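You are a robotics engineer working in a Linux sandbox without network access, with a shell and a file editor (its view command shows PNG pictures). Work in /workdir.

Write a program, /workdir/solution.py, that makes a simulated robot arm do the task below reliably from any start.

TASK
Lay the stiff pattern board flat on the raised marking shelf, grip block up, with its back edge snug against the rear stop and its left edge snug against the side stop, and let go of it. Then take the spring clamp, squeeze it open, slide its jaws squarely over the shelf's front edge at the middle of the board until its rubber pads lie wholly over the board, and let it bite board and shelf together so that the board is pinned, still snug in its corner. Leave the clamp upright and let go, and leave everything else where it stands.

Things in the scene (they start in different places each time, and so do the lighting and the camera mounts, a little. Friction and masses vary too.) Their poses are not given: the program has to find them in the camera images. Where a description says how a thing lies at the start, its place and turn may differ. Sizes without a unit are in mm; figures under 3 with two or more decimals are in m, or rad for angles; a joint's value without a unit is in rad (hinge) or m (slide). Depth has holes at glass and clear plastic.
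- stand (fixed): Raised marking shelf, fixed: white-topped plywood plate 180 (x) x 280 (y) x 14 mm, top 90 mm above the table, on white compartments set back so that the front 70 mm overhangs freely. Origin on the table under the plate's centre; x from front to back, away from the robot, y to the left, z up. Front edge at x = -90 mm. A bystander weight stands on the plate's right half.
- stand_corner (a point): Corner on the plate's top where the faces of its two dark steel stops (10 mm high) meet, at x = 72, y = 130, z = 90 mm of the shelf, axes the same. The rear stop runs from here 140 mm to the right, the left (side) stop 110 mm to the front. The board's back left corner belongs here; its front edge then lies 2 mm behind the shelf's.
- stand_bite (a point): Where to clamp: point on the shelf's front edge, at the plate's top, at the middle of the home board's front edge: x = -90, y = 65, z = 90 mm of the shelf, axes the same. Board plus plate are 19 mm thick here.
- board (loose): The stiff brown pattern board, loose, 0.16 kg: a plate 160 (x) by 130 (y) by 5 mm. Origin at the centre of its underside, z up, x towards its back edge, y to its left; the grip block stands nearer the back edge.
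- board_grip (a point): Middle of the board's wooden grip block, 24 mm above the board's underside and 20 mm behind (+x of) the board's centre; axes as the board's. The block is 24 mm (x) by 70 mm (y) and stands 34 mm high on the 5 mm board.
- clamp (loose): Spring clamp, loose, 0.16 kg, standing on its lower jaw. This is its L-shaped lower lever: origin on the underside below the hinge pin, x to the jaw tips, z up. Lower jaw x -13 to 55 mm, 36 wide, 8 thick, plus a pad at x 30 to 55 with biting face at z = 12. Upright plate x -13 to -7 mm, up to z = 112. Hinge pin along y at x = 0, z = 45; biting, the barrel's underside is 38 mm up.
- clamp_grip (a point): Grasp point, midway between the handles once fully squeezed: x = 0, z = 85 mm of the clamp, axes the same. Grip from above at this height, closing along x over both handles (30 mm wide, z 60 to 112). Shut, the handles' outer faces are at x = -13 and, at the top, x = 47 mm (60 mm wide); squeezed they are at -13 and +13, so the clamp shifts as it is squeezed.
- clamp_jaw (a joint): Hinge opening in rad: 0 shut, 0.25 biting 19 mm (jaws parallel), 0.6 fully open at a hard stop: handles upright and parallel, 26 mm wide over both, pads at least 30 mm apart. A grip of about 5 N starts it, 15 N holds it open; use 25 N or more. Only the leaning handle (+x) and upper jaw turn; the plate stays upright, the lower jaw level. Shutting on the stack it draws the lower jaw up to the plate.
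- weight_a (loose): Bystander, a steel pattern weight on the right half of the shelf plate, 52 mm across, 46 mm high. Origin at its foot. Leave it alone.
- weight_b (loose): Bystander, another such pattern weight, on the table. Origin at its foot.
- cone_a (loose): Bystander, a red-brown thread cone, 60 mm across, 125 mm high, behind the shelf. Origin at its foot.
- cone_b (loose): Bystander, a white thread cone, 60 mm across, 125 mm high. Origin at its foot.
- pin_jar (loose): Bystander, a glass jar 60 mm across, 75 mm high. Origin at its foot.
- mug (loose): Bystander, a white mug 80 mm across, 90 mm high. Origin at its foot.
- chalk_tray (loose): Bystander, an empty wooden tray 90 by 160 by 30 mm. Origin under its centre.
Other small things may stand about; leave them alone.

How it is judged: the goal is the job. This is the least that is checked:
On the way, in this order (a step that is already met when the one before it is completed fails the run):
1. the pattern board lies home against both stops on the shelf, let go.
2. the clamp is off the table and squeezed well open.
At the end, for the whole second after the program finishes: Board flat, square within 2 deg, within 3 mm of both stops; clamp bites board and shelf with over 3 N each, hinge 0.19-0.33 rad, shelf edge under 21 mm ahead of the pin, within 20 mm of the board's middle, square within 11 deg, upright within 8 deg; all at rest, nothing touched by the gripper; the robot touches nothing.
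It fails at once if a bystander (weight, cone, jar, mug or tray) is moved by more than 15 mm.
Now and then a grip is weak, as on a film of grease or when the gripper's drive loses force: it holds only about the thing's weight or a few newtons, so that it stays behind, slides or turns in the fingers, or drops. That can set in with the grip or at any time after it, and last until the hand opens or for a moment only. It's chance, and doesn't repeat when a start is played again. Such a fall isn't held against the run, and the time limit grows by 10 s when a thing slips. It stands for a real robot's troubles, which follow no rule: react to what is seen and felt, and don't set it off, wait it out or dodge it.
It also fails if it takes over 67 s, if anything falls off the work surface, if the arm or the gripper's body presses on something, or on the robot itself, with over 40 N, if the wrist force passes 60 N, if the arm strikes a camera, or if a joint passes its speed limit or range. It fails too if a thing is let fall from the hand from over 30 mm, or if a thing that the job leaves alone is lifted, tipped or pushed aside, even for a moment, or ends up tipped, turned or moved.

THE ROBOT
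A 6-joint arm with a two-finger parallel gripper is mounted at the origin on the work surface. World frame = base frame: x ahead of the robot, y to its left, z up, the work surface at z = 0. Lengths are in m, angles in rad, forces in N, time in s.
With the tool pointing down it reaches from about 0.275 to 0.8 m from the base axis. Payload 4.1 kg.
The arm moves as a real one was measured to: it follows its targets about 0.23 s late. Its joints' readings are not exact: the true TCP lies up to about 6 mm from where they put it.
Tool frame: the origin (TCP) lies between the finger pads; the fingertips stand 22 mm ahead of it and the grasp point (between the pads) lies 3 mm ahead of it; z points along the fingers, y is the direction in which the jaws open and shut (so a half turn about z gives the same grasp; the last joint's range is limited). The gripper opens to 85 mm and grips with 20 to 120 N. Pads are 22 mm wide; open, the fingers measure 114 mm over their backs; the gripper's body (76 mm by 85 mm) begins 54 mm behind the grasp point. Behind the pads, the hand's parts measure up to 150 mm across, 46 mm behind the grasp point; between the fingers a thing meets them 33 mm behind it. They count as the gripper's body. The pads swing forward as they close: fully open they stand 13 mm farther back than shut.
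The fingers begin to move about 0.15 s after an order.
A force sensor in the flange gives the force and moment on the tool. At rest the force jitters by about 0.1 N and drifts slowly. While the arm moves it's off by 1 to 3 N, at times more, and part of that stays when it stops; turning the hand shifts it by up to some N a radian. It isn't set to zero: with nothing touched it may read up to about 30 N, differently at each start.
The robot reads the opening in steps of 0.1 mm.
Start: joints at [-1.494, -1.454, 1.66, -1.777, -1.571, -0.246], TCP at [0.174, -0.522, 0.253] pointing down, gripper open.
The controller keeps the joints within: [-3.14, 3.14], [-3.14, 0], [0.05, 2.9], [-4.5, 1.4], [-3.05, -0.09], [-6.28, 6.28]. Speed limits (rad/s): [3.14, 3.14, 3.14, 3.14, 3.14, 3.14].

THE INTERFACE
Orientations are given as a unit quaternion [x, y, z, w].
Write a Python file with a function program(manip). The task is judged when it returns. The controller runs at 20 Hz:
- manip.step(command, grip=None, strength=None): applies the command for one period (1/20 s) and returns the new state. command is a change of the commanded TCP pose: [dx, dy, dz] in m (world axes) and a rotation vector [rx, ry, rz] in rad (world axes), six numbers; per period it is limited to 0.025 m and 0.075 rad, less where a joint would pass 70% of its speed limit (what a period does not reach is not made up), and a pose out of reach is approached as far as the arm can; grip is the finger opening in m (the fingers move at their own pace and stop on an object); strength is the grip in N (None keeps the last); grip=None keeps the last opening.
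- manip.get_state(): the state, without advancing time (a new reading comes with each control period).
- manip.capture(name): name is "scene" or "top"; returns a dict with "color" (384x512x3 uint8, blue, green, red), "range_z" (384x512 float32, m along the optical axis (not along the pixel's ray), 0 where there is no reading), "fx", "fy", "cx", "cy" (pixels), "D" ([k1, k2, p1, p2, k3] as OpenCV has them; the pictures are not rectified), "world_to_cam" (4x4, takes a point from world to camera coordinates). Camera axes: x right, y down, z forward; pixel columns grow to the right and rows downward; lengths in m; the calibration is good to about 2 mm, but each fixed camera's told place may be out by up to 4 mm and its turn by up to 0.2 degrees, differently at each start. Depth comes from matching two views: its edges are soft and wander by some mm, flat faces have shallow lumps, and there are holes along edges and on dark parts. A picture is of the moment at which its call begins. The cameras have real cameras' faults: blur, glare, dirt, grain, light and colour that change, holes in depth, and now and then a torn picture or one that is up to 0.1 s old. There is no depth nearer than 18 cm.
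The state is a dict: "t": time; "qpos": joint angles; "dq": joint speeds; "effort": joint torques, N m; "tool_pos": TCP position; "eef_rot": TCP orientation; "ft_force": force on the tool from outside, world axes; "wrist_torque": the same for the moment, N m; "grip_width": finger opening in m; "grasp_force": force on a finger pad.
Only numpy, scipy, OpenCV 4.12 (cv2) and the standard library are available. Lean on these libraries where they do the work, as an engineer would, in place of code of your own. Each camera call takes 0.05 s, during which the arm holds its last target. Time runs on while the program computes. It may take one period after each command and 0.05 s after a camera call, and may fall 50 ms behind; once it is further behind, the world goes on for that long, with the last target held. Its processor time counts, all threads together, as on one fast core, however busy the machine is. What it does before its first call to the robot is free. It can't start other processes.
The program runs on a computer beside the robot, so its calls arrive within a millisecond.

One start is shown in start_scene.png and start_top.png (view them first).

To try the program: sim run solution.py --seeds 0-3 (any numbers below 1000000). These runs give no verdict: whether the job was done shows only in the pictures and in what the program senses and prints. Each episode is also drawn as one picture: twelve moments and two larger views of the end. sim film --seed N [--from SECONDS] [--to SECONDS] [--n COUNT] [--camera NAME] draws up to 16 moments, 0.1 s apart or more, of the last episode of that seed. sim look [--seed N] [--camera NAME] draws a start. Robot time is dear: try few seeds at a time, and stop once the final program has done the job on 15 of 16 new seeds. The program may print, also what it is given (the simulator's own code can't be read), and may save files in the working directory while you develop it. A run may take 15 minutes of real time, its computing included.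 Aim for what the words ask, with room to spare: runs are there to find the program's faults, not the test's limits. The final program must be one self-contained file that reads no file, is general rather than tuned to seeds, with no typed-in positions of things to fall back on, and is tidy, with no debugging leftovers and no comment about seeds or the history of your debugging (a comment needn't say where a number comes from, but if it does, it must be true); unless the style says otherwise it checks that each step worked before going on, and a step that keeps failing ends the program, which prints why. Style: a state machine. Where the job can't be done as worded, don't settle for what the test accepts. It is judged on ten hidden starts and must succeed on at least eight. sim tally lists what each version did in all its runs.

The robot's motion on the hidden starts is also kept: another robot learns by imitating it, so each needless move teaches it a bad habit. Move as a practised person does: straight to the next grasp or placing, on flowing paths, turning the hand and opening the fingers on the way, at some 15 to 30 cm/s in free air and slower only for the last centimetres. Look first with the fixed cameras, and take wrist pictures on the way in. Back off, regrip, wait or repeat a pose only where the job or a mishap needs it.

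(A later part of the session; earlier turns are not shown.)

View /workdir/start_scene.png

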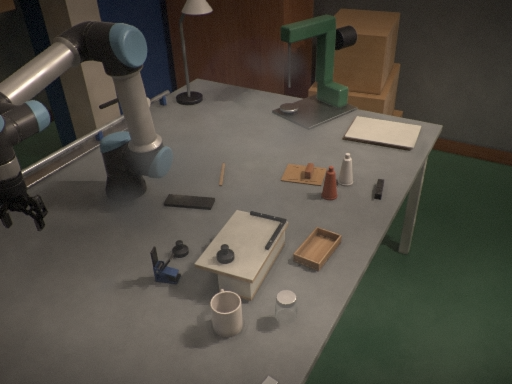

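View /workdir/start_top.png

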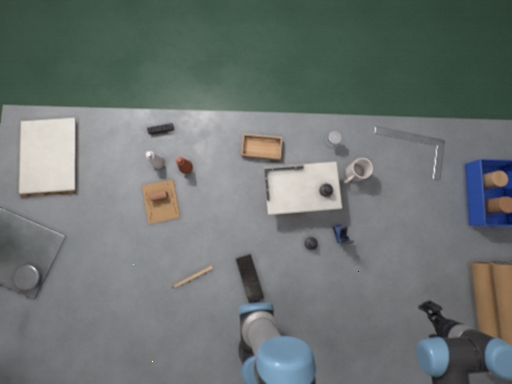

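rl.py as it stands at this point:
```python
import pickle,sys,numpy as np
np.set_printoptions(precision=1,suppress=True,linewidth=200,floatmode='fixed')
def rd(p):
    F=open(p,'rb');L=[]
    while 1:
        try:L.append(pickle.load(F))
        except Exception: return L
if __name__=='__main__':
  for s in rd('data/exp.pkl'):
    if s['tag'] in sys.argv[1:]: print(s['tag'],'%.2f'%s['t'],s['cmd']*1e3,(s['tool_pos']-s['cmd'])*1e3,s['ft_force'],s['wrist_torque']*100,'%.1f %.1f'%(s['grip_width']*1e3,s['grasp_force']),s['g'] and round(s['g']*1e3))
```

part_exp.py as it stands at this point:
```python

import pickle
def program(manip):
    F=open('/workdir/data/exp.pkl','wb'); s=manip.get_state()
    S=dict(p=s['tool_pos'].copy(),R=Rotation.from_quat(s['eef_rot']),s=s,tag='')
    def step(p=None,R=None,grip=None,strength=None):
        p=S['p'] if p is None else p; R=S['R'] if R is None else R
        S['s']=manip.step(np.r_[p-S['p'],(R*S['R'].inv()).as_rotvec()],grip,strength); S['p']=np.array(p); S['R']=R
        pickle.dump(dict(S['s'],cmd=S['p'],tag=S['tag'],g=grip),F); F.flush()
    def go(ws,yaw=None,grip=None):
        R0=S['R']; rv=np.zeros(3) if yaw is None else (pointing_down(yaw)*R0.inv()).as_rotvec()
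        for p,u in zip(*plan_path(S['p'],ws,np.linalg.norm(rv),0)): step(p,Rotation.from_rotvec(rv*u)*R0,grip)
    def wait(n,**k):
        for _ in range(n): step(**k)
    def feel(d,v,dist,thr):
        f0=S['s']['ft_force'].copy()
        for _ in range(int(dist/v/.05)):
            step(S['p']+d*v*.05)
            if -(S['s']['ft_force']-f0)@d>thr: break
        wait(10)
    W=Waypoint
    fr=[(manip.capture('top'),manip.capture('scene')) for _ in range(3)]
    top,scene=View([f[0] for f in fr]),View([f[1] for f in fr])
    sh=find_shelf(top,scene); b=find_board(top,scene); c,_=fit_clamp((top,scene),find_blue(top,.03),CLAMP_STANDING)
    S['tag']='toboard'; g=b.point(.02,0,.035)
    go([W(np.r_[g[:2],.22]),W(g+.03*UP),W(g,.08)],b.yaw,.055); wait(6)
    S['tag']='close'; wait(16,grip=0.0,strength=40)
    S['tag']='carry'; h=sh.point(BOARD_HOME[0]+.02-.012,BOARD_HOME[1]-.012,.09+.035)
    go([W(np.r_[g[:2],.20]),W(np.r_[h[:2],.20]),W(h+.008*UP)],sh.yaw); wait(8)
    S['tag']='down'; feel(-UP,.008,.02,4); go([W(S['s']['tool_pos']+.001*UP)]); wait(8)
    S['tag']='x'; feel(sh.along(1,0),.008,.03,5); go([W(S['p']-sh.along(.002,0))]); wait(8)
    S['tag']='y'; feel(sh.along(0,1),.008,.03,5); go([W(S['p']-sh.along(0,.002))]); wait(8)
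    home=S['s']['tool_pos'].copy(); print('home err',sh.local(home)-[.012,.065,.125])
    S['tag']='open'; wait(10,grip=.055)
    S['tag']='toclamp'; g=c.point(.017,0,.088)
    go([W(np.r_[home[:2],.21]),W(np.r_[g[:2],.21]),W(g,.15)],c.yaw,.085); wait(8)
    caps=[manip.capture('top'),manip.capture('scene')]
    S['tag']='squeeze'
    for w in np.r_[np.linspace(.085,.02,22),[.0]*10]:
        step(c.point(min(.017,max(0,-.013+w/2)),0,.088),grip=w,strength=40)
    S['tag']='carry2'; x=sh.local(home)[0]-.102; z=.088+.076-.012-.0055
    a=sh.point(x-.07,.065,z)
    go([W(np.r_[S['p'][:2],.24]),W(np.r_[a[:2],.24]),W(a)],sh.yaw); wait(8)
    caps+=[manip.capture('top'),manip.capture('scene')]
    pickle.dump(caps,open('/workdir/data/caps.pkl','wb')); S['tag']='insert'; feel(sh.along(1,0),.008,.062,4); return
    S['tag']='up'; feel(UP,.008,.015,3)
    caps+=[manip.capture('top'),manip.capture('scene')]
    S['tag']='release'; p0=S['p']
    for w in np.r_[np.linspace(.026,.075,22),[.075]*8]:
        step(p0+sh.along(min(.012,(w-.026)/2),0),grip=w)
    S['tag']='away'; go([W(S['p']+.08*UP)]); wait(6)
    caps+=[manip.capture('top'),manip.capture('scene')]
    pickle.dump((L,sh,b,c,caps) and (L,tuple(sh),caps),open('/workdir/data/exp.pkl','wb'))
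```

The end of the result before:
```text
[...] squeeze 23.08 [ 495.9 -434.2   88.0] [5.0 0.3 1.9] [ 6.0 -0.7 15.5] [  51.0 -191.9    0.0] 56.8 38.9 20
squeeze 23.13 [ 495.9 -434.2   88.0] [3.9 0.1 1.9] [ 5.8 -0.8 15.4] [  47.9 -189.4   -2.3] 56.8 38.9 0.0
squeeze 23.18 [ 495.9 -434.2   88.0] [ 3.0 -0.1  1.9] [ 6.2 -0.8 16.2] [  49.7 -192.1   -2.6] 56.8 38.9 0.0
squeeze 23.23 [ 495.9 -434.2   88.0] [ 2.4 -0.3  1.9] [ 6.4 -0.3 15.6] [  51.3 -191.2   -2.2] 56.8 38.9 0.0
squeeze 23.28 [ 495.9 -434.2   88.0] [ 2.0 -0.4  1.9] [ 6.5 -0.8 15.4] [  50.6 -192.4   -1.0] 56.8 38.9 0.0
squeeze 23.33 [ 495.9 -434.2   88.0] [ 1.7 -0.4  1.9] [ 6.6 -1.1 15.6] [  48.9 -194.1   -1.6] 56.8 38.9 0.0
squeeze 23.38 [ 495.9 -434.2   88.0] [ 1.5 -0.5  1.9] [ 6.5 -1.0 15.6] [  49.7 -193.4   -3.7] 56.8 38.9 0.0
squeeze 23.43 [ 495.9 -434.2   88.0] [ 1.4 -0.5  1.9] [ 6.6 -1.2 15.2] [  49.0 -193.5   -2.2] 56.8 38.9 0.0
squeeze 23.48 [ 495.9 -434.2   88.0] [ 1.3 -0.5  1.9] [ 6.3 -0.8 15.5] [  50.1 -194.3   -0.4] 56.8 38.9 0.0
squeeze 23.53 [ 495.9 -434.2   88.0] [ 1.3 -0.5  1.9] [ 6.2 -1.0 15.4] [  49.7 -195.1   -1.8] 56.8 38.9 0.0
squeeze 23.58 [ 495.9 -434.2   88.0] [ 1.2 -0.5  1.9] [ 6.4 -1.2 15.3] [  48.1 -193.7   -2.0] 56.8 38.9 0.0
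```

```bash
cd /workdir; python3 rl.py carry2 | awk 'NR<16||NR%4==0'; python3 rl.py insert | awk 'NR%3==0'; python3 rl.py toboard carry| awk 'NR%5==0'; cat > v3.py <<'E'
import pickle,cv2,numpy as np
c=pickle.load(open('data/caps.pkl','rb'))
a=c[1]['color'][200:320,90:210]; b=c[3]['color'][160:280,160:280]
cv2.imwrite('pics/z.png',cv2.resize(np.uint8((np.hstack([a,b])/255)**.6*255),None,fx=6,fy=6,interpolation=cv2.INTER_CUBIC))
E
python3 v3.py
```

View /workdir/pics/z.png

```text
carry2 23.63 [ 495.9 -434.2   89.8] [ 1.2 -0.5  0.1] [ 6.4 -1.1 15.5] [  49.7 -194.8   -2.3] 56.8 38.9 None
carry2 23.68 [ 495.9 -434.2   91.6] [ 1.2 -0.5 -1.6] [ 6.5 -1.1 14.9] [  47.4 -191.8   -1.6] 56.7 38.9 None
carry2 23.73 [ 495.9 -434.2   95.7] [ 1.1 -0.5 -5.3] [ 6.3 -0.8 15.1] [  46.4 -187.6   -2.1] 56.4 38.9 None
carry2 23.78 [ 495.9 -434.2  101.7] [  1.1  -0.5 -10.5] [ 5.7 -1.0 13.6] [  40.6 -180.9   -1.6] 56.0 38.9 None
carry2 23.83 [ 495.9 -434.2  109.3] [  1.0  -0.4 -16.5] [ 5.8 -0.5 13.1] [  41.1 -176.5   -2.4] 55.0 38.6 None
carry2 23.88 [ 495.9 -434.2  118.7] [  1.0  -0.4 -23.1] [ 5.5 -0.5 12.4] [  39.8 -167.6   -1.0] 53.4 38.1 None
carry2 23.93 [ 495.9 -434.2  129.7] [  0.9  -0.4 -30.1] [ 5.8 -0.9 11.7] [  36.8 -157.2   -2.0] 51.1 37.2 None
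carry2 23.98 [ 495.9 -434.2  142.5] [  0.9  -0.4 -37.4] [ 5.1 -1.6  9.9] [  33.2 -141.6   -0.6] 47.6 35.7 None
carry2 24.03 [ 495.9 -434.2  156.3] [  0.7  -0.5 -44.0] [ 2.1 -1.7  9.7] [-2.8  2.7 -3.0] 41.2 25.9 None
carry2 24.08 [ 495.9 -434.2  170.1] [  0.2  -0.4 -49.9] [ 1.5 -1.3 -3.7] [-10.0  26.5  -2.3] 33.3 12.3 None
carry2 24.13 [ 495.9 -434.1  183.2] [  0.2  -0.3 -53.6] [ 3.2 -1.0 -3.2] [ 20.6 -73.2  -1.7] 25.5 39.8 None
carry2 24.18 [ 495.7 -433.1  195.2] [  0.5  -1.5 -54.5] [ 1.8 -1.7 -2.8] [-5.1  3.2 -0.8] 25.3 40.0 None
carry2 24.23 [ 495.1 -430.3  206.9] [  1.2  -4.4 -54.3] [ 2.0 -1.9 -1.6] [-6.4 -4.3 -1.8] 25.3 40.0 None
carry2 24.28 [ 494.1 -425.2  217.7] [  2.2  -9.2 -53.0] [ 2.5 -2.1 -2.1] [-9.0 -2.5 -2.6] 25.3 40.0 None
carry2 24.33 [ 492.5 -417.6  226.8] [  3.6 -15.9 -50.1] [ 2.2 -1.9 -2.9] [-11.4  -2.2  -1.7] 25.3 40.0 None
carry2 24.38 [ 490.6 -407.8  233.4] [  5.1 -23.6 -45.0] [ 1.9 -2.2 -1.5] [-16.9  -3.9  -0.2] 25.3 40.0 None
carry2 24.58 [ 481.1 -360.4  240.0] [  9.8 -46.8 -15.4] [ 2.2 -3.0 -0.2] [-14.5  -3.4  -0.6] 25.3 40.0 None
carry2 24.78 [ 470.2 -306.3  240.0] [ 12.2 -57.3  -2.7] [ 2.1 -2.6 -0.8] [-9.5 -2.9 -1.8] 25.3 40.0 None
carry2 24.98 [ 459.3 -252.2  240.0] [ 13.0 -59.6   0.0] [ 1.6 -0.7 -2.2] [-4.3 -2.8 -2.3] 25.3 40.0 None
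carry2 25.18 [ 448.4 -198.0  240.0] [ 13.2 -59.9   0.5] [ 3.5 -2.2 -0.8] [-4.0 -3.2 -1.3] 25.3 40.0 None
carry2 25.38 [ 437.5 -143.8  240.0] [ 13.3 -59.8   0.5] [ 2.9 -2.3 -1.1] [-2.0 -1.3 -2.7] 25.3 40.0 None
carry2 25.58 [427.4 -93.6 239.7] [ 12.6 -56.0   0.7] [ 1.1 -1.7 -1.1] [-1.1 -1.9 -2.3] 25.3 40.0 None
carry2 25.78 [420.5 -59.3 219.4] [  9.5 -41.3  18.7] [ 1.7 -1.6  0.2] [ 4.3 -0.5 -1.7] 25.3 40.0 None
carry2 25.98 [419.4 -54.1 177.2] [  3.7 -13.7  40.8] [ 1.6 -1.8 -1.8] [10.9  2.9 -2.2] 25.3 40.0 None
carry2 26.18 [419.4 -54.1 150.0] [ 1.3 -3.0 32.1] [ 2.4 -1.0 -1.4] [ 1.3 -1.5 -2.2] 25.3 40.0 None
carry2 26.38 [419.4 -54.1 146.5] [ 0.3 -0.6  9.9] [ 2.6 -2.4 -2.1] [-2.4 -3.2 -1.0] 25.3 40.0 None
carry2 26.58 [419.4 -54.1 146.5] [-0.0 -0.1  1.9] [ 1.3 -1.8 -1.1] [-2.0 -1.1 -2.1] 25.3 40.0 None
insert 26.93 [420.6 -54.0 146.5] [-1.2 -0.0 -0.0] [ 1.9 -2.1 -1.3] [-2.9 -0.7 -3.1] 25.3 40.0 None
insert 27.08 [421.8 -54.0 146.5] [-1.7 -0.0 -0.1] [ 1.5 -2.3 -1.1] [-2.7 -1.3 -1.1] 25.3 40.0 None
insert 27.23 [423.0 -53.9 146.5] [-1.8 -0.0 -0.1] [ 1.5 -2.1 -1.3] [-3.0 -1.8 -2.1] 25.3 40.0 None
insert 27.38 [424.2 -53.9 146.5] [-1.9 -0.0 -0.1] [ 1.6 -1.7 -1.3] [-1.8 -1.0 -1.0] 25.3 40.0 None
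insert 27.53 [425.4 -53.8 146.5] [-1.9 -0.0 -0.1] [ 1.0 -1.9 -1.6] [-2.0 -2.1 -2.2] 25.3 40.0 None
insert 27.68 [426.6 -53.8 146.5] [-1.9 -0.0 -0.1] [ 1.3 -2.3 -1.6] [-2.8 -1.8 -0.8] 25.3 40.0 None
insert 27.83 [427.8 -53.8 146.5] [-1.9 -0.0 -0.1] [ 1.3 -2.3 -1.8] [-4.0 -1.4 -0.6] 25.3 40.0 None
insert 27.98 [429.0 -53.7 146.5] [-1.9 -0.0 -0.1] [ 1.5 -2.2 -1.8] [-2.5 -2.1 -1.7] 25.3 40.0 None
insert 28.13 [430.2 -53.7 146.5] [-1.9 -0.0 -0.1] [ 1.2 -1.8 -1.8] [-1.4 -0.7 -0.9] 25.3 40.0 None
insert 28.28 [431.4 -53.6 146.5] [-1.9 -0.0 -0.1] [ 1.5 -2.0 -1.5] [-3.5 -1.0 -1.6] 25.3 40.0 None
insert 28.43 [432.6 -53.6 146.5] [-1.9 -0.0 -0.1] [ 1.5 -1.8 -1.6] [-1.5 -2.3 -0.9] 25.3 40.0 None
insert 28.58 [433.8 -53.6 146.5] [-1.9 -0.0 -0.1] [ 1.4 -1.7 -1.9] [-3.8 -0.5 -0.4] 25.3 40.0 None
insert 28.73 [435.0 -53.5 146.5] [-1.9 -0.0 -0.1] [ 1.6 -1.9 -1.5] [-2.0 -1.8 -2.1] 25.3 40.0 None
insert 28.88 [436.2 -53.5 146.5] [-1.9 -0.0 -0.1] [ 1.5 -1.8 -1.9] [-2.4 -2.1 -1.5] 25.3 40.0 None
insert 29.03 [437.4 -53.4 146.5] [-1.9 -0.0 -0.1] [ 1.3 -2.2 -1.4] [-1.6 -1.3 -1.4] 25.3 40.0 None
insert 29.18 [438.6 -53.4 146.5] [-1.9 -0.0 -0.2] [-1.3 -1.3 -0.1] [-0.5 69.0 -2.1] 25.3 40.1 None
insert 29.33 [439.0 -53.4 146.5] [-1.6 -0.1 -0.2] [-11.8  -2.2   7.7] [  1.1 344.8  -0.9] 25.3 40.1 None
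insert 29.48 [439.0 -53.4 146.5] [-1.3 -0.1 -0.3] [-16.0  -1.4  10.8] [  1.7 475.1  -1.6] 25.3 40.6 None
insert 29.63 [439.0 -53.4 146.5] [-1.2 -0.1 -0.3] [-17.6  -1.5  12.0] [  2.7 527.6  -1.1] 25.3 40.6 None
toboard 1.33 [ 184.5 -495.8  252.3] [ -7.3 -18.8   0.7] [ 3.6 -1.1  0.2] [-6.1 -3.5  4.3] 73.2 0.0 55
toboard 1.58 [ 203.9 -445.8  250.3] [-16.6 -43.2   1.8] [ 2.6 -1.4  0.7] [-10.2  -0.7   3.9] 55.0 0.0 55
toboard 1.83 [ 229.1 -381.0  247.8] [-20.8 -55.9   2.7] [ 3.5 -2.1  0.5] [-4.4 -3.6  3.3] 55.0 0.0 55
toboard 2.08 [ 254.2 -316.2  245.2] [-21.0 -57.7   3.0] [ 2.8 -0.1  0.6] [-1.5 -4.2  2.2] 55.0 0.0 55
toboard 2.33 [ 279.4 -251.4  242.7] [-20.9 -57.9   2.8] [4.3 0.2 0.0] [-1.3 -4.7  2.4] 55.0 0.0 55
toboard 2.58 [ 304.5 -186.7  240.1] [-20.7 -58.0   2.6] [ 4.0 -1.0 -1.1] [-0.0 -4.3  2.9] 55.0 0.0 55
toboard 2.83 [ 329.7 -121.9  237.6] [-20.5 -58.2   2.4] [ 3.9 -0.3  0.7] [-0.0 -4.7  1.9] 55.0 0.0 55
toboard 3.08 [354.8 -57.1 235.0] [-20.6 -58.4   2.3] [ 2.0 -0.7 -0.7] [-0.5 -5.4  2.4] 55.0 0.0 55
toboard 3.33 [379.6   6.5 232.5] [-20.3 -57.7   2.4] [ 4.4 -1.6  0.1] [ 0.2 -5.5  2.5] 55.0 0.0 55
toboard 3.58 [399.1  56.7 230.6] [-16.5 -47.1   2.0] [2.4 0.1 0.1] [ 3.8 -6.5  3.2] 55.0 0.0 55
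toboard 3.83 [414.8  97.1 229.0] [-13.6 -37.9   1.7] [ 3.6  0.7 -0.0] [ 3.3 -6.6  2.8] 55.0 0.0 55
toboard 4.08 [428.7 133.1 227.5] [-12.1 -33.2   1.5] [2.4 0.2 0.4] [ 1.9 -4.7 -0.2] 55.0 0.0 55
toboard 4.33 [441.8 166.8 226.2] [-11.4 -30.9   1.4] [ 1.9 -1.6 -0.6] [-0.9 -4.7  0.7] 55.0 0.0 55
toboard 4.58 [454.6 199.7 224.9] [-11.1 -30.0   1.4] [ 2.3 -0.1  0.9] [-0.9 -3.7  0.6] 55.0 0.0 55
toboard 4.83 [467.5 232.9 223.6] [-11.2 -30.0   1.4] [ 1.7  0.5 -1.0] [-1.1 -3.6  0.2] 55.0 0.0 55
toboard 5.08 [480.9 267.4 222.3] [-11.5 -31.0   1.5] [ 1.9 -1.7  0.3] [-1.0 -2.0 -0.0] 55.0 0.0 55
toboard 5.33 [495.2 304.4 211.4] [-12.2 -32.9  10.0] [ 1.9 -0.6  0.5] [-0.1 -1.8 -0.8] 55.0 0.0 55
toboard 5.58 [503.1 324.6 167.0] [ -6.6 -18.8  37.3] [ 1.8 -0.8  0.9] [ 4.9 -5.0 -0.3] 55.0 0.0 55
toboard 5.83 [503.2 324.9 100.5] [-0.2 -2.7 56.3] [ 1.5 -1.2  0.6] [ 3.8 -4.9 -0.8] 55.0 0.0 55
toboard 6.08 [503.2 324.9  62.2] [ 0.7 -0.1 35.2] [ 1.3 -1.6 -1.0] [-1.2 -4.1 -2.0] 55.0 0.0 55
toboard 6.33 [503.2 324.9  42.3] [ 0.3  0.1 20.1] [ 1.0 -1.3 -0.4] [-1.9 -4.0 -1.0] 55.0 0.0 55
toboard 6.58 [503.2 324.9  35.0] [0.1 0.0 7.1] [ 1.4 -1.0  0.5] [-0.5 -3.1 -1.6] 55.0 0.0 None
carry 7.63 [503.2 324.9  36.9] [ 0.2  0.1 -1.7] [ 1.2 -1.5  3.0] [ -9.7 -11.1  -1.1] 23.4 40.7 None
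carry 7.88 [503.2 324.9  66.0] [ -0.2  -0.1 -25.1] [ 1.4 -1.8 -2.1] [-0.8 -4.3 -2.1] 23.4 40.1 None
carry 8.13 [503.2 324.9 131.7] [  0.3   0.1 -54.8] [ 1.0 -2.5 -2.8] [-2.3 -6.5 -1.0] 23.4 40.1 None
carry 8.38 [506.8 307.0 187.9] [ -2.2  16.6 -50.3] [ 0.7 -1.5 -0.4] [ 7.0 -4.0 -2.6] 23.4 40.1 None
carry 8.63 [518.4 248.8 200.0] [ -8.5  47.5 -14.8] [ 1.1 -0.1 -1.1] [ 6.1 -2.4 -1.1] 23.4 40.1 None
carry 8.88 [532.0 180.8 200.0] [-10.8  58.8  -2.0] [ 1.4 -1.9 -1.9] [ 1.2 -4.6 -2.0] 23.4 40.1 None
carry 9.13 [545.7 112.7 200.0] [-11.0  60.6  -0.3] [ 1.6 -1.1 -3.0] [-1.8 -5.2 -1.3] 23.4 40.1 None
carry 9.38 [559.3  44.6 200.0] [-11.0  60.9  -0.1] [ 0.6 -1.5 -1.8] [-0.4 -6.5 -1.0] 23.4 40.1 None
carry 9.63 [572.3 -20.2 200.0] [-10.4  57.9  -0.1] [ 0.8 -1.1 -1.2] [-2.2 -6.0 -2.3] 23.4 40.1 None
carry 9.88 [579.9 -58.1 181.8] [-6.3 36.1 16.5] [ 2.2 -2.5 -0.3] [-10.7  -5.3  -2.0] 23.4 40.1 None
carry 10.13 [580.3 -60.4 140.8] [-0.8  6.7 32.6] [ 1.1 -2.3 -0.6] [-11.8  -7.6  -1.2] 23.4 40.1 None
carry 10.38 [580.3 -60.4 133.0] [-0.1  0.8  9.4] [ 1.4 -1.5 -2.0] [-5.1 -5.9 -2.6] 23.4 40.1 None
carry 10.63 [580.3 -60.4 133.0] [-0.1  0.1  1.1] [ 1.3 -1.7 -1.5] [-3.2 -6.2 -0.3] 23.4 40.1 None
```

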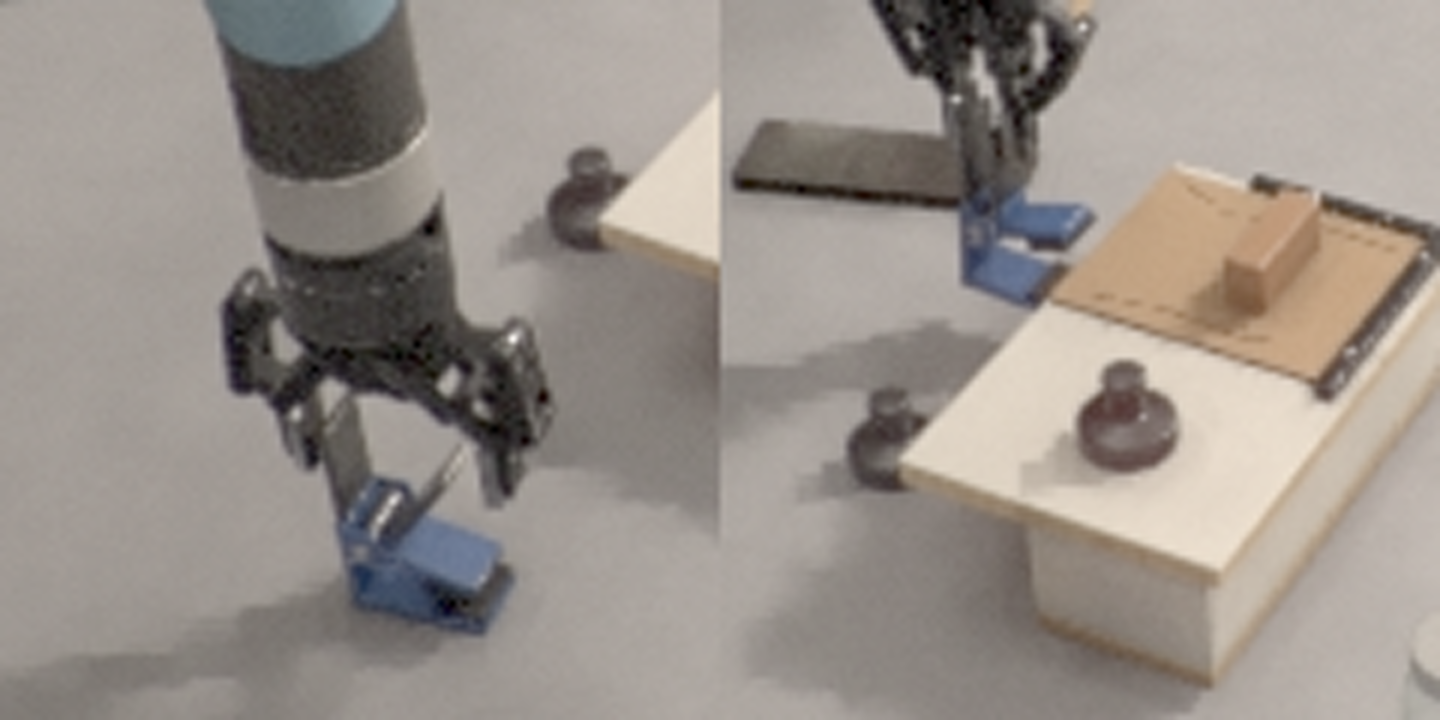

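```bash
cd /workdir; python3 - <<'E'
s=open('part_exp.py').read()
s=s[:s.index("    S['tag']='toboard'")]
s=s.replace("F=open('/workdir/data/exp.pkl','wb');","F=open('/workdir/data/exp.pkl','wb');")
s+='''
    ims=[]
    for k,(z,n,st) in enumerate([(.088,8,40),(.084,16,40),(.092,16,40),(.088,16,25),(.088,16,70),(.098,16,40)]):
        S['tag']='go'; g=c.point(.017,0,z)
        go([W(np.r_[g[:2],.2]),W(g,.15)] if k==0 else [W(g)],c.yaw,.085); wait(8)
        f0=S['s']['ft_force'].copy(); out=[]
        for w in np.r_[np.linspace(.064,.02,n),[.0]*12]:
            step(c.point(min(.017,max(0,-.013+w/2)),0,z),grip=w,strength=st)
            out.append((S['s']['grip_width']*1e3,S['s']['grasp_force'],(S['s']['ft_force']-f0)[2]))
        print(z,n,st,' '.join('%.0f/%.0f/%.0f'%o for o in out[3:-6]),np.round(out[-1],1))
        im=manip.capture('scene')['color']; u,v=np.int32(scene.project(c.point(0,0,.08))); ims.append(im[v-35:v+35,u-30:u+30])
        for w in np.r_[np.linspace(.026,.085,20),[.085]*5]:
            step(c.point(min(.017,max(0,-.013+w/2)),0,z),grip=w)
        top2,sc2=View([manip.capture('top')]),View([manip.capture('scene')])
    cv2.imwrite('/workdir/pics/z.png',cv2.resize(np.uint8((np.hstack(ims)/255)**.6*255),None,fx=5,fy=5,interpolation=cv2.INTER_CUBIC))
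'''
open('part_exp2.py','w').write(s)
E
cat part_vision.py part_arm.py part_exp2.py > exp.py; sim run exp.py --seeds 2; cp pics/z.png pics/z2.png;  sim run exp.py --seeds 3
```

View /workdir/pics/z.png

```text
seed 2: ran (25.75 s, 0.5 s of it while the program computed)
  peaks (forces smoothed over 0.04 s; joint_speed as a share of its limit): {'wrist_N': 43.39, 'joint_speed': 0.23}
  printed:
      shelf 0.93 [ 0.5888  0.0307  0.09   -0.1822] 1.0 [-5.9  4.9  0.   0.2] 1.0
      board [0.95 0.  ] [ 0.5222  0.3737  0.005  -0.2542] 1.0 [0.033 0.004]
      blue 0.087
         [array([-1.5, -7.6]), array([ 1.3, -6.6])]
      clamp [0.73 0.77] 0.0
         [array([-2.4, -0. ]), array([0.7, 0.4])]
    0.088 8 40 79/0/0 73/0/0 66/0/0 59/33/38 57/39/17 56/39/16 56/39/16 56/39/16 56/39/17 56/39/17 56/39/17 [56.4 39.  16.9]
    0.084 16 40 79/0/-0 73/0/-0 66/0/-1 59/30/32 57/39/14 57/39/13 57/39/13 57/39/13 57/39/13 57/39/13 57/39/13 57/39/14 57/39/13 57/39/13 57/39/14 57/39/14 57/39/14 57/39/13 57/39/14 [56.7 39.3 13.5]
    0.092 16 40 79/0/-0 73/0/-0 66/0/0 59/34/37 56/39/19 56/38/17 56/38/17 56/38/17 56/38/17 56/38/17 56/38/17 56/38/17 56/38/17 56/38/18 56/39/17 56/39/17 56/39/17 56/39/17 56/39/17 [56.2 38.7 17.6]
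    0.088 16 25 79/0/0 73/0/-0 66/0/-0 59/21/19 58/25/9 58/25/9 58/25/9 58/25/8 58/25/8 58/25/8 58/25/8 58/25/8 58/25/8 58/25/8 58/25/9 58/25/8 58/25/8 58/25/8 58/25/9 [58.  25.   8.7]
    0.088 16 70 79/0/-0 73/0/0 66/0/-0 59/39/43 54/66/33 54/66/30 53/66/31 53/66/30 53/66/31 53/66/30 53/66/30 53/66/30 53/66/30 53/66/30 53/66/31 53/66/31 53/66/31 53/66/31 53/66/31 [53.3 66.4 30.8]
    0.098 16 40 79/0/0 73/0/-0 66/0/-0 59/33/38 56/38/20 56/38/19 56/38/20 56/38/20 56/38/19 56/38/19 56/38/19 56/38/20 56/38/19 56/38/19 56/38/19 56/38/19 56/38/20 56/38/20 56/38/20 [55.6 38.3 20. ]
seed 2 drawn, picture: /workdir/pics/film_11_2.png
1 run
seed 3: ran (25.79 s, 0.44 s of it while the program computed)
  peaks (forces smoothed over 0.04 s; joint_speed as a share of its limit): {'wrist_N': 44.55, 'joint_speed': 0.25}
  printed:
      shelf 0.94 [ 0.582  -0.1131  0.09    0.0353] 1.0 [ 0.5 -0.6  0.  -0.1] 1.0
      board [0.96 0.  ] [ 0.4842  0.3313  0.005  -0.3257] 1.0 [0.029 0.003]
      blue 0.104
         [array([-3.9, -6.2]), array([-1.6, -5.1])]
      clamp [0.8  0.73] 13.0
         [array([-0.9, -0.4]), array([0.7, 0.2])]
    0.088 8 40 79/0/-0 73/0/-0 66/0/0 59/34/36 57/39/15 57/39/15 57/39/15 57/39/15 57/39/16 57/39/15 57/39/15 [56.7 39.2 15. ]
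    0.084 16 40 79/0/-0 73/0/-0 66/0/-0 59/33/32 57/39/14 57/39/13 57/39/13 57/39/13 57/39/13 57/39/13 57/39/13 57/39/13 57/39/13 57/39/13 57/39/13 57/39/13 57/39/13 57/39/13 57/39/13 [57.1 39.3 13. ]
    0.092 16 40 79/0/0 73/0/-0 66/0/0 59/34/38 57/39/18 57/39/17 57/39/17 57/39/17 57/39/18 57/39/18 57/39/18 57/39/18 57/39/18 57/39/17 57/39/17 57/39/17 57/39/17 57/39/17 57/39/17 [56.6 38.6 17.2]
    0.088 16 25 79/0/-0 73/0/0 66/0/0 59/22/19 58/25/8 58/25/8 58/25/8 58/25/8 58/25/8 58/25/8 58/25/8 58/25/8 58/25/8 58/25/8 58/25/8 58/25/8 58/25/8 58/25/8 58/25/8 [58.1 24.9  8.1]
    0.088 16 70 79/0/0 73/0/0 66/0/0 59/39/45 55/66/34 54/66/30 54/66/30 54/66/30 54/66/30 54/66/30 54/66/31 54/66/30 54/66/30 54/66/30 54/66/30 54/66/30 54/66/31 54/66/30 54/66/31 [54.  66.4 30.8]
    0.098 16 40 79/0/-0 73/0/0 66/0/-1 59/33/38 57/38/20 56/38/19 56/38/19 56/38/19 56/38/20 56/38/20 56/38/19 56/38/19 56/38/19 56/38/20 56/38/20 56/38/19 56/38/20 56/38/20 56/38/20 [56.2 38.1 19.4]
seed 3 drawn, picture: /workdir/pics/film_12_3.png
1 run
```

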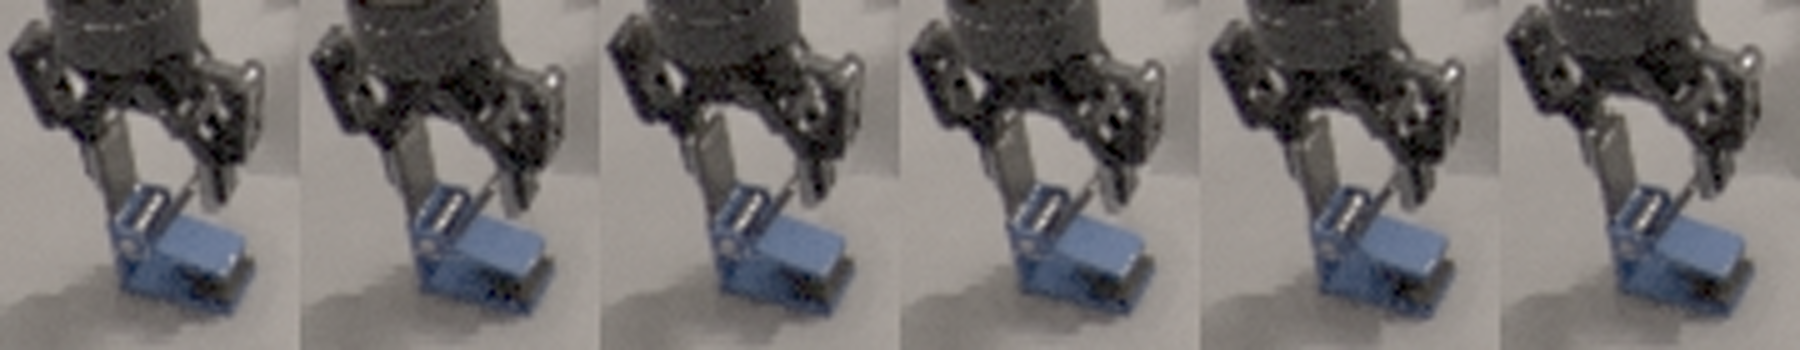

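```bash
cd /workdir; python3 - <<'E'
s=open('part_exp.py').read()
s=s[:s.index("    S['tag']='toboard'")]
s+='''
    ims=[]
    def snap():
        im=manip.capture('scene')['color']; u,v=np.int32(scene.project(c.point(0,0,.08))); ims.append(im[v-40:v+30,u-30:u+30])
    for k,(z,hold,st) in enumerate([(.088,0,40),(.088,8,40),(.092,8,40),(.088,3,40)]):
        S['tag']='go'; g=c.point(.017,0,z)
        go([W(np.r_[g[:2],.2]),W(g,.15)] if k==0 else [W(g)],c.yaw,.085); wait(6)
        f0=S['s']['ft_force'].copy(); out=[]
        def rec(): out.append((S['s']['grip_width']*1e3,S['s']['grasp_force'],(S['s']['ft_force']-f0)[2]))
        for w in np.r_[np.linspace(.08,.056,7),[.056]*2]:
            step(grip=w,strength=st); rec()
        w=.056
        for i,(p,u) in enumerate(zip(*plan_path(S['p'],[W(g+.05*UP,.1)],0,0))):
            if i>=hold: w=max(0,w-.004)
            step(p,grip=w); rec()
        snap()
        for i in range(10): w=max(0,w-.004); step(grip=w); rec()
        snap()
        go([W(c.point(0,0,z+.012))],grip=0.0); wait(6)
        f0=S['s']['ft_force'].copy()
        while (S['s']['ft_force']-f0)[2]<2: step(S['p']-.0006*UP)
        zt=S['s']['tool_pos'][2]; step(S['s']['tool_pos']+.001*UP); wait(4)
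        print(z,hold,st,'touch %.1f'%(zt*1e3),' '.join('%.0f/%.0f/%.0f'%o for o in out[5:]))
        out=[]
        for w in np.r_[np.linspace(.026,.085,20),[.085]*5]:
            step(c.point(min(.017,max(0,-.013+w/2)),0,zt+.001),grip=w); rec()
        print('    rel',' '.join('%.0f/%.0f/%.0f'%o for o in out))
        snap()
    cv2.imwrite('/workdir/pics/z%d.png'%(c.y>0),cv2.resize(np.uint8((np.vstack([np.hstack(ims[:6]),np.hstack(ims[6:])])/255)**.6*255),None,fx=5,fy=5,interpolation=cv2.INTER_CUBIC))
'''
open('part_exp2.py','w').write(s)
E
sed -i "/print('/d" part_vision.py; cat part_vision.py part_arm.py part_exp2.py > exp.py; sim run exp.py --seeds 3,6
```

View /workdir/pics/z0.png

```text
seed 3: stopped at 7.34 s: the force at the wrist passed 60 N (7.34 s, 0.36 s of it while the program computed)
  peaks (forces smoothed over 0.04 s; joint_speed as a share of its limit): {'wrist_N': 61.43, 'joint_speed': 0.25}
seed 6: stopped at 8.67 s: the force at the wrist passed 60 N (8.67 s, 0.7 s of it while the program computed)
  peaks (forces smoothed over 0.04 s; joint_speed as a share of its limit): {'wrist_N': 60.51, 'joint_speed': 0.22}
seed 3 drawn, picture: /workdir/pics/film_14_3.png
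seed 6 drawn, picture: /workdir/pics/film_14_6.png
2 run
```

```text
The path /workdir/pics/z0.png does not exist. Please provide a valid path.
```

```bash
cd /workdir; python3 rl.py go | tail -75; sim film --seed 3 --from 4.2 --to 7.3 --n 12 --camera scene
```

```text
go 1.35 [ 186.9 -480.4  251.0] [ -7.5 -25.1   1.4] [-4.1 10.4  1.4] [ 29.4  19.1 -30.6] 85.0 0.0 85
go 1.40 [ 190.6 -468.1  250.3] [ -9.6 -32.3   1.9] [-4.9 10.0  1.4] [ 29.6  19.2 -29.9] 85.0 0.0 85
go 1.45 [ 194.3 -455.8  249.6] [-11.5 -38.7   2.3] [-4.0 10.3  1.2] [ 23.1  22.0 -31.9] 85.0 0.0 85
go 1.50 [ 198.1 -443.2  248.9] [-13.1 -44.0   2.6] [-5.8  9.1  1.2] [ 23.2  22.3 -29.9] 85.0 0.0 85
go 1.55 [ 202.1 -429.8  248.2] [-14.4 -48.7   2.9] [-3.7  9.5  2.5] [ 24.1  22.3 -31.3] 85.0 0.0 85
go 1.60 [ 206.1 -416.5  247.4] [-15.3 -52.1   3.2] [-5.9  9.3  2.1] [ 25.3  20.7 -29.7] 85.0 0.0 85
go 1.65 [ 210.1 -403.1  246.7] [-15.9 -54.6   3.5] [-5.6 10.1  1.6] [ 28.8  18.8 -30.7] 85.0 0.0 85
go 1.70 [ 214.2 -389.7  245.9] [-16.3 -56.3   3.7] [-5.6 10.4  0.9] [ 29.0  19.5 -31.9] 85.0 0.0 85
go 1.75 [ 218.2 -376.3  245.2] [-16.5 -57.5   3.9] [-5.4 10.5  0.4] [ 29.9  19.3 -32.6] 85.0 0.0 85
go 1.80 [ 222.2 -362.9  244.4] [-16.6 -58.3   4.0] [-4.8 11.1  1.3] [ 30.4  20.1 -32.3] 85.0 0.0 85
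go 1.85 [ 226.2 -349.6  243.7] [-16.7 -58.7   4.1] [-5.3 10.6  2.1] [ 31.5  21.9 -33.4] 85.0 0.0 85
go 1.90 [ 230.3 -336.2  242.9] [-16.7 -59.1   4.2] [-5.7 11.0  0.8] [ 33.5  20.2 -36.0] 85.0 0.0 85
go 1.95 [ 234.3 -322.8  242.2] [-16.7 -59.3   4.2] [-5.5 10.8  0.1] [ 32.4  20.3 -35.3] 85.0 0.0 85
go 2.00 [ 238.3 -309.4  241.4] [-16.7 -59.4   4.2] [-4.9 10.7  1.1] [ 31.6  20.6 -35.5] 85.0 0.0 85
go 2.05 [ 242.3 -296.0  240.6] [-16.6 -59.5   4.2] [-6.3 11.4  0.7] [ 33.2  20.4 -37.7] 85.0 0.0 85
go 2.10 [ 246.4 -282.7  239.9] [-16.6 -59.5   4.2] [-6.3 11.3  1.2] [ 33.2  20.2 -38.2] 85.0 0.0 85
go 2.15 [ 250.4 -269.3  239.1] [-16.5 -59.6   4.2] [-5.5 11.4  1.1] [ 31.9  21.0 -38.0] 85.0 0.0 85
go 2.20 [ 254.4 -256.0  238.4] [-16.4 -59.5   4.1] [-6.3 11.2 -0.2] [ 31.4  22.0 -38.3] 85.0 0.0 85
go 2.25 [ 258.3 -243.0  237.7] [-16.3 -59.1   4.1] [-6.5 10.4  1.2] [ 30.8  22.5 -38.9] 85.0 0.0 85
go 2.30 [ 262.2 -230.0  236.9] [-16.1 -58.8   4.0] [-6.4 12.0  1.6] [ 32.3  21.9 -40.2] 85.0 0.0 85
go 2.35 [ 266.1 -217.3  236.2] [-15.9 -58.2   4.0] [-6.6 11.6  1.5] [ 33.4  23.8 -42.2] 85.0 0.0 85
go 2.40 [ 269.7 -205.1  235.5] [-15.6 -57.3   3.8] [-6.7 11.8 -0.3] [ 33.6  21.4 -42.9] 85.0 0.0 85
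go 2.45 [ 273.4 -192.8  234.9] [-15.3 -56.5   3.8] [-7.5 11.0  1.4] [ 32.1  24.5 -42.9] 85.0 0.0 85
go 2.50 [ 277.0 -180.9  234.2] [-15.0 -55.6   3.7] [-6.1  9.8  2.1] [ 30.2  23.2 -41.9] 85.0 0.0 85
go 2.55 [ 280.4 -169.5  233.5] [-14.6 -54.4   3.5] [-7.2 10.3  2.4] [ 31.7  24.6 -43.5] 85.0 0.0 85
go 2.60 [ 283.9 -158.1  232.9] [-14.3 -53.4   3.4] [-7.1 10.3  2.2] [ 30.9  24.7 -43.6] 85.0 0.0 85
go 2.65 [ 287.3 -146.7  232.3] [-14.1 -52.6   3.3] [-7.9 10.0  2.7] [ 30.5  25.5 -45.5] 85.0 0.0 85
go 2.70 [ 290.6 -135.8  231.7] [-13.8 -51.5   3.2] [-7.7 11.5  1.2] [ 30.4  27.6 -45.0] 85.0 0.0 85
go 2.75 [ 293.8 -125.0  231.0] [-13.6 -50.7   3.1] [-8.2 10.1  0.6] [ 30.1  28.4 -44.9] 85.0 0.0 85
go 2.80 [ 297.1 -114.1  230.4] [-13.4 -50.0   3.0] [-8.4  9.7  1.4] [ 30.3  26.3 -46.3] 85.0 0.0 85
go 2.85 [ 300.3 -103.5  229.8] [-13.2 -49.3   2.9] [-8.7 10.5  1.1] [ 28.8  26.9 -46.3] 85.0 0.0 85
go 2.90 [303.4 -93.1 229.3] [-13.0 -48.6   2.9] [-9.3 10.2  0.4] [ 28.8  28.9 -47.2] 85.0 0.0 85
go 2.95 [306.6 -82.6 228.7] [-12.9 -48.1   2.8] [-9.6 10.1  0.1] [ 29.4  27.6 -45.9] 85.0 0.0 85
go 3.00 [309.7 -72.2 228.1] [-12.8 -47.7   2.8] [-9.1  9.9  0.7] [ 26.3  28.4 -47.7] 85.0 0.0 85
go 3.05 [312.8 -62.0 227.5] [-12.6 -47.2   2.7] [-8.9 10.5  1.7] [ 25.8  29.6 -46.2] 85.0 0.0 85
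go 3.10 [315.9 -51.8 226.9] [-12.6 -46.8   2.7] [-8.8 11.1  1.6] [ 24.9  32.8 -48.2] 85.0 0.0 85
go 3.15 [318.9 -41.6 226.4] [-12.5 -46.5   2.6] [-9.3 11.6  2.0] [ 24.5  30.0 -47.1] 85.0 0.0 85
go 3.20 [322.0 -31.5 225.8] [-12.4 -46.3   2.6] [-8.7 10.8  2.4] [ 27.2  30.2 -47.9] 85.0 0.0 85
go 3.25 [325.0 -21.4 225.2] [-12.4 -46.0   2.6] [-10.0   9.7   1.7] [ 24.0  30.1 -47.8] 85.0 0.0 85
go 3.30 [328.0 -11.4 224.7] [-12.4 -45.8   2.6] [-9.8  9.2  1.3] [ 22.3  30.4 -47.6] 85.0 0.0 85
go 3.35 [331.1  -1.3 224.1] [-12.3 -45.7   2.6] [-9.3 10.1  2.0] [ 22.3  30.1 -46.6] 85.0 0.0 85
go 3.40 [334.1   8.7 223.5] [-12.3 -45.6   2.6] [-10.4   9.6   2.0] [ 23.3  30.6 -46.0] 85.0 0.0 85
go 3.45 [337.1  18.7 223.0] [-12.3 -45.5   2.6] [-10.0   9.1   2.4] [ 20.0  29.6 -44.9] 85.0 0.0 85
go 3.50 [340.1  28.7 222.4] [-12.3 -45.4   2.6] [-9.4  8.6  1.0] [ 19.3  30.5 -43.4] 85.0 0.0 85
go 3.55 [343.1  38.7 221.9] [-12.3 -45.4   2.6] [-10.1   7.1   0.2] [ 21.8  30.5 -43.7] 85.0 0.0 85
go 3.60 [346.1  48.8 221.3] [-12.3 -45.5   2.6] [-10.1   7.9   1.6] [ 20.1  31.0 -43.9] 85.0 0.0 85
go 3.65 [349.2  58.9 220.7] [-12.4 -45.5   2.7] [-10.9   7.7   1.0] [ 16.6  31.4 -44.0] 85.0 0.0 85
go 3.70 [352.2  68.9 220.2] [-12.4 -45.6   2.7] [-11.0   8.1   1.0] [ 18.8  32.1 -42.1] 85.0 0.0 85
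go 3.75 [355.2  79.1 219.6] [-12.4 -45.7   2.7] [-10.4   6.8   1.0] [ 18.6  31.6 -42.4] 85.0 0.0 85
go 3.80 [358.3  89.3 219.0] [-12.5 -45.9   2.7] [-10.4   8.1   1.4] [ 17.5  29.3 -41.1] 85.0 0.0 85
go 3.85 [361.4  99.5 218.4] [-12.6 -46.1   2.8] [-11.0   7.9   0.5] [ 19.9  31.8 -39.9] 85.0 0.0 85
go 3.90 [364.5 109.8 217.9] [-12.6 -46.3   2.8] [-10.5   7.6   1.1] [ 16.1  29.4 -38.8] 85.0 0.0 85
go 3.95 [367.6 120.2 217.3] [-12.7 -46.6   2.9] [-9.4  7.1  0.7] [ 16.2  31.0 -35.9] 85.0 0.0 85
go 4.00 [370.8 130.8 216.7] [-12.8 -47.0   2.9] [-10.6   7.0   1.6] [ 15.2  31.1 -36.0] 85.0 0.0 85
go 4.05 [374.0 141.3 216.1] [-12.9 -47.3   2.9] [-10.8   6.5   1.4] [ 13.0  28.3 -33.7] 85.0 0.0 85
go 4.10 [377.2 151.9 215.5] [-13.0 -47.6   3.0] [-10.7   5.8   1.3] [ 13.6  29.1 -33.4] 85.0 0.0 85
go 4.15 [380.5 162.8 214.9] [-13.2 -48.2   3.0] [-9.6  6.3  0.3] [ 13.0  30.0 -34.7] 85.0 0.0 85
go 4.20 [383.8 173.8 214.3] [-13.3 -48.7   3.1] [-9.6  6.4  1.3] [ 11.1  27.8 -31.4] 85.0 0.0 85
go 4.25 [387.1 184.8 213.7] [-13.4 -49.1   3.2] [-9.7  6.3  1.2] [ 13.2  28.4 -30.7] 85.0 0.0 85
go 4.30 [390.5 196.2 213.0] [-13.6 -49.8   3.2] [-10.7   6.6   2.0] [ 12.1  28.6 -29.3] 85.0 0.0 85
go 4.35 [394.0 207.8 212.4] [-13.8 -50.6   3.3] [-10.1   6.7   1.6] [ 12.4  29.2 -28.0] 85.0 0.0 85
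go 4.40 [397.5 219.4 211.7] [-14.0 -51.3   3.4] [-9.5  6.6  1.1] [ 11.4  26.4 -25.5] 85.0 0.0 85
go 4.45 [401.1 231.3 211.0] [-14.3 -52.2   3.5] [-9.8  6.6  1.0] [ 10.7  27.9 -24.9] 85.0 0.0 85
go 4.50 [404.8 243.8 210.3] [-14.6 -53.3   3.6] [-10.1   4.0   1.4] [  7.6  26.3 -23.4] 85.0 0.0 85
go 4.55 [408.6 256.2 209.6] [-14.8 -54.3   3.7] [-11.2   4.7   1.2] [  9.3  27.3 -23.4] 85.0 0.0 85
go 4.60 [412.4 269.0 208.9] [-15.1 -55.4   3.8] [-10.3   3.8   1.7] [  7.7  27.6 -21.2] 85.0 0.0 85
go 4.65 [416.4 282.1 208.2] [-15.5 -56.6   3.9] [-10.3   4.1   2.0] [  6.3  24.5 -21.2] 85.0 0.0 85
go 4.70 [420.3 295.3 207.5] [-15.7 -57.6   4.0] [-10.2   4.0   2.4] [  7.6  26.2 -19.2] 85.0 0.0 85
go 4.75 [424.3 308.5 206.7] [-15.9 -58.4   4.1] [-9.7  3.5  2.0] [  7.3  25.4 -19.1] 85.0 0.0 85
go 4.80 [428.3 321.9 206.0] [-16.1 -59.2   4.2] [-8.6  4.0  1.7] [  8.2  25.8 -16.3] 85.0 0.0 85
go 4.85 [432.4 335.3 205.2] [-16.2 -59.7   4.3] [-9.3  3.9  1.3] [  5.9  23.4 -15.2] 85.0 0.0 85
go 4.90 [436.2 348.1 204.5] [-16.2 -59.5   4.3] [-8.9  4.6  0.4] [  7.1  23.2 -14.0] 85.0 0.0 85
go 4.95 [440.1 360.8 203.8] [-16.0 -59.1   4.3] [-9.4  4.1  1.3] [  8.9  21.6 -10.8] 85.0 0.0 85
go 5.00 [443.9 373.5 203.1] [-15.9 -58.7   4.3] [-8.1  3.9  1.3] [  7.1  21.8 -10.5] 85.0 0.0 85
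go 5.05 [447.4 385.1 201.8] [-15.5 -57.3   4.8] [-9.3  3.2  1.8] [ 8.9 22.3 -9.2] 85.0 0.0 85
picture: /workdir/pics/part_1_3.png
```

View /workdir/pics/part_1_3.png

```bash
cd /workdir; python3 - <<'E'
import pickle,re
from rl import np
b=open('data/exp.pkl','rb').read()
L=[]
for m in re.finditer(b'\x80\x04\x95|\x80\x05\x95',b):
    try: L.append(pickle.loads(b[m.start():]))
    except Exception: pass
for s in L[-55:]: print('%.2f'%s['t'],s['cmd']*1e3,(s['tool_pos']-s['cmd'])*1e3,s['ft_force'],s['wrist_torque']*100,'%.1f %.1f'%(s['grip_width']*1e3,s['grasp_force']),s['g'] and round(s['g']*1e3))
E
```

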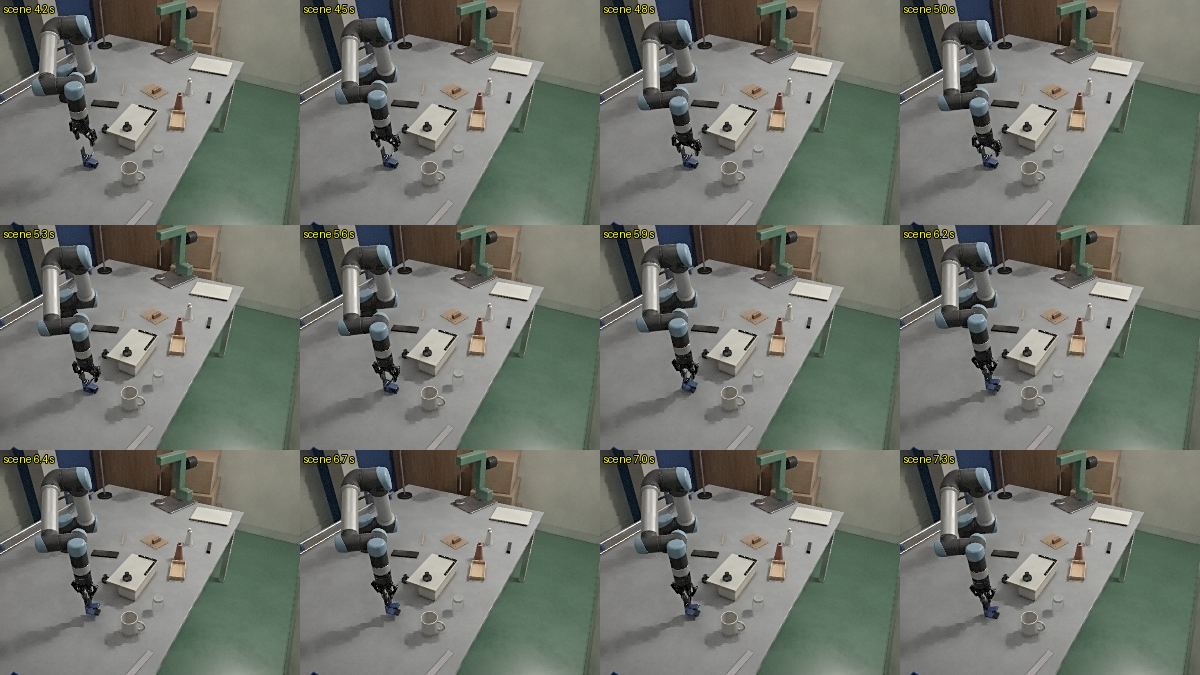

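```text
5.85 [460.3 428.1  95.9] [ 0.1 -0.6 31.7] [-8.3  2.9  1.6] [ 9.7 17.7  0.4] 85.0 0.0 85
5.90 [460.3 428.1  91.6] [ 0.2 -0.3 28.7] [-7.8  3.7  1.3] [ 8.4 17.1  1.6] 85.0 0.0 85
5.95 [460.3 428.1  89.4] [ 0.2 -0.2 23.8] [-7.6  4.1  1.5] [10.4 15.5  1.1] 85.0 0.0 85
6.00 [460.3 428.1  88.0] [ 0.2 -0.1 18.9] [-8.0  3.6  0.9] [ 8.9 19.4 -0.9] 85.0 0.0 85
6.05 [460.3 428.1  88.0] [ 0.1 -0.1 13.6] [-8.0  3.2  1.8] [ 7.8 16.0  1.5] 85.0 0.0 None
6.10 [460.3 428.1  88.0] [ 0.1 -0.0  9.5] [-8.5  3.1  1.6] [ 7.5 16.5  0.9] 85.0 0.0 None
6.15 [460.3 428.1  88.0] [ 0.0 -0.0  6.4] [-8.0  3.6  1.4] [ 7.3 13.7  1.2] 85.0 0.0 None
6.20 [460.3 428.1  88.0] [ 0.0 -0.0  4.3] [-8.1  3.5  1.7] [ 6.8 16.0  0.5] 85.0 0.0 None
Traceback (most recent call last):
  File "<stdin>", line 8, in <module>
TypeError: byte indices must be integers or slices, not str
```

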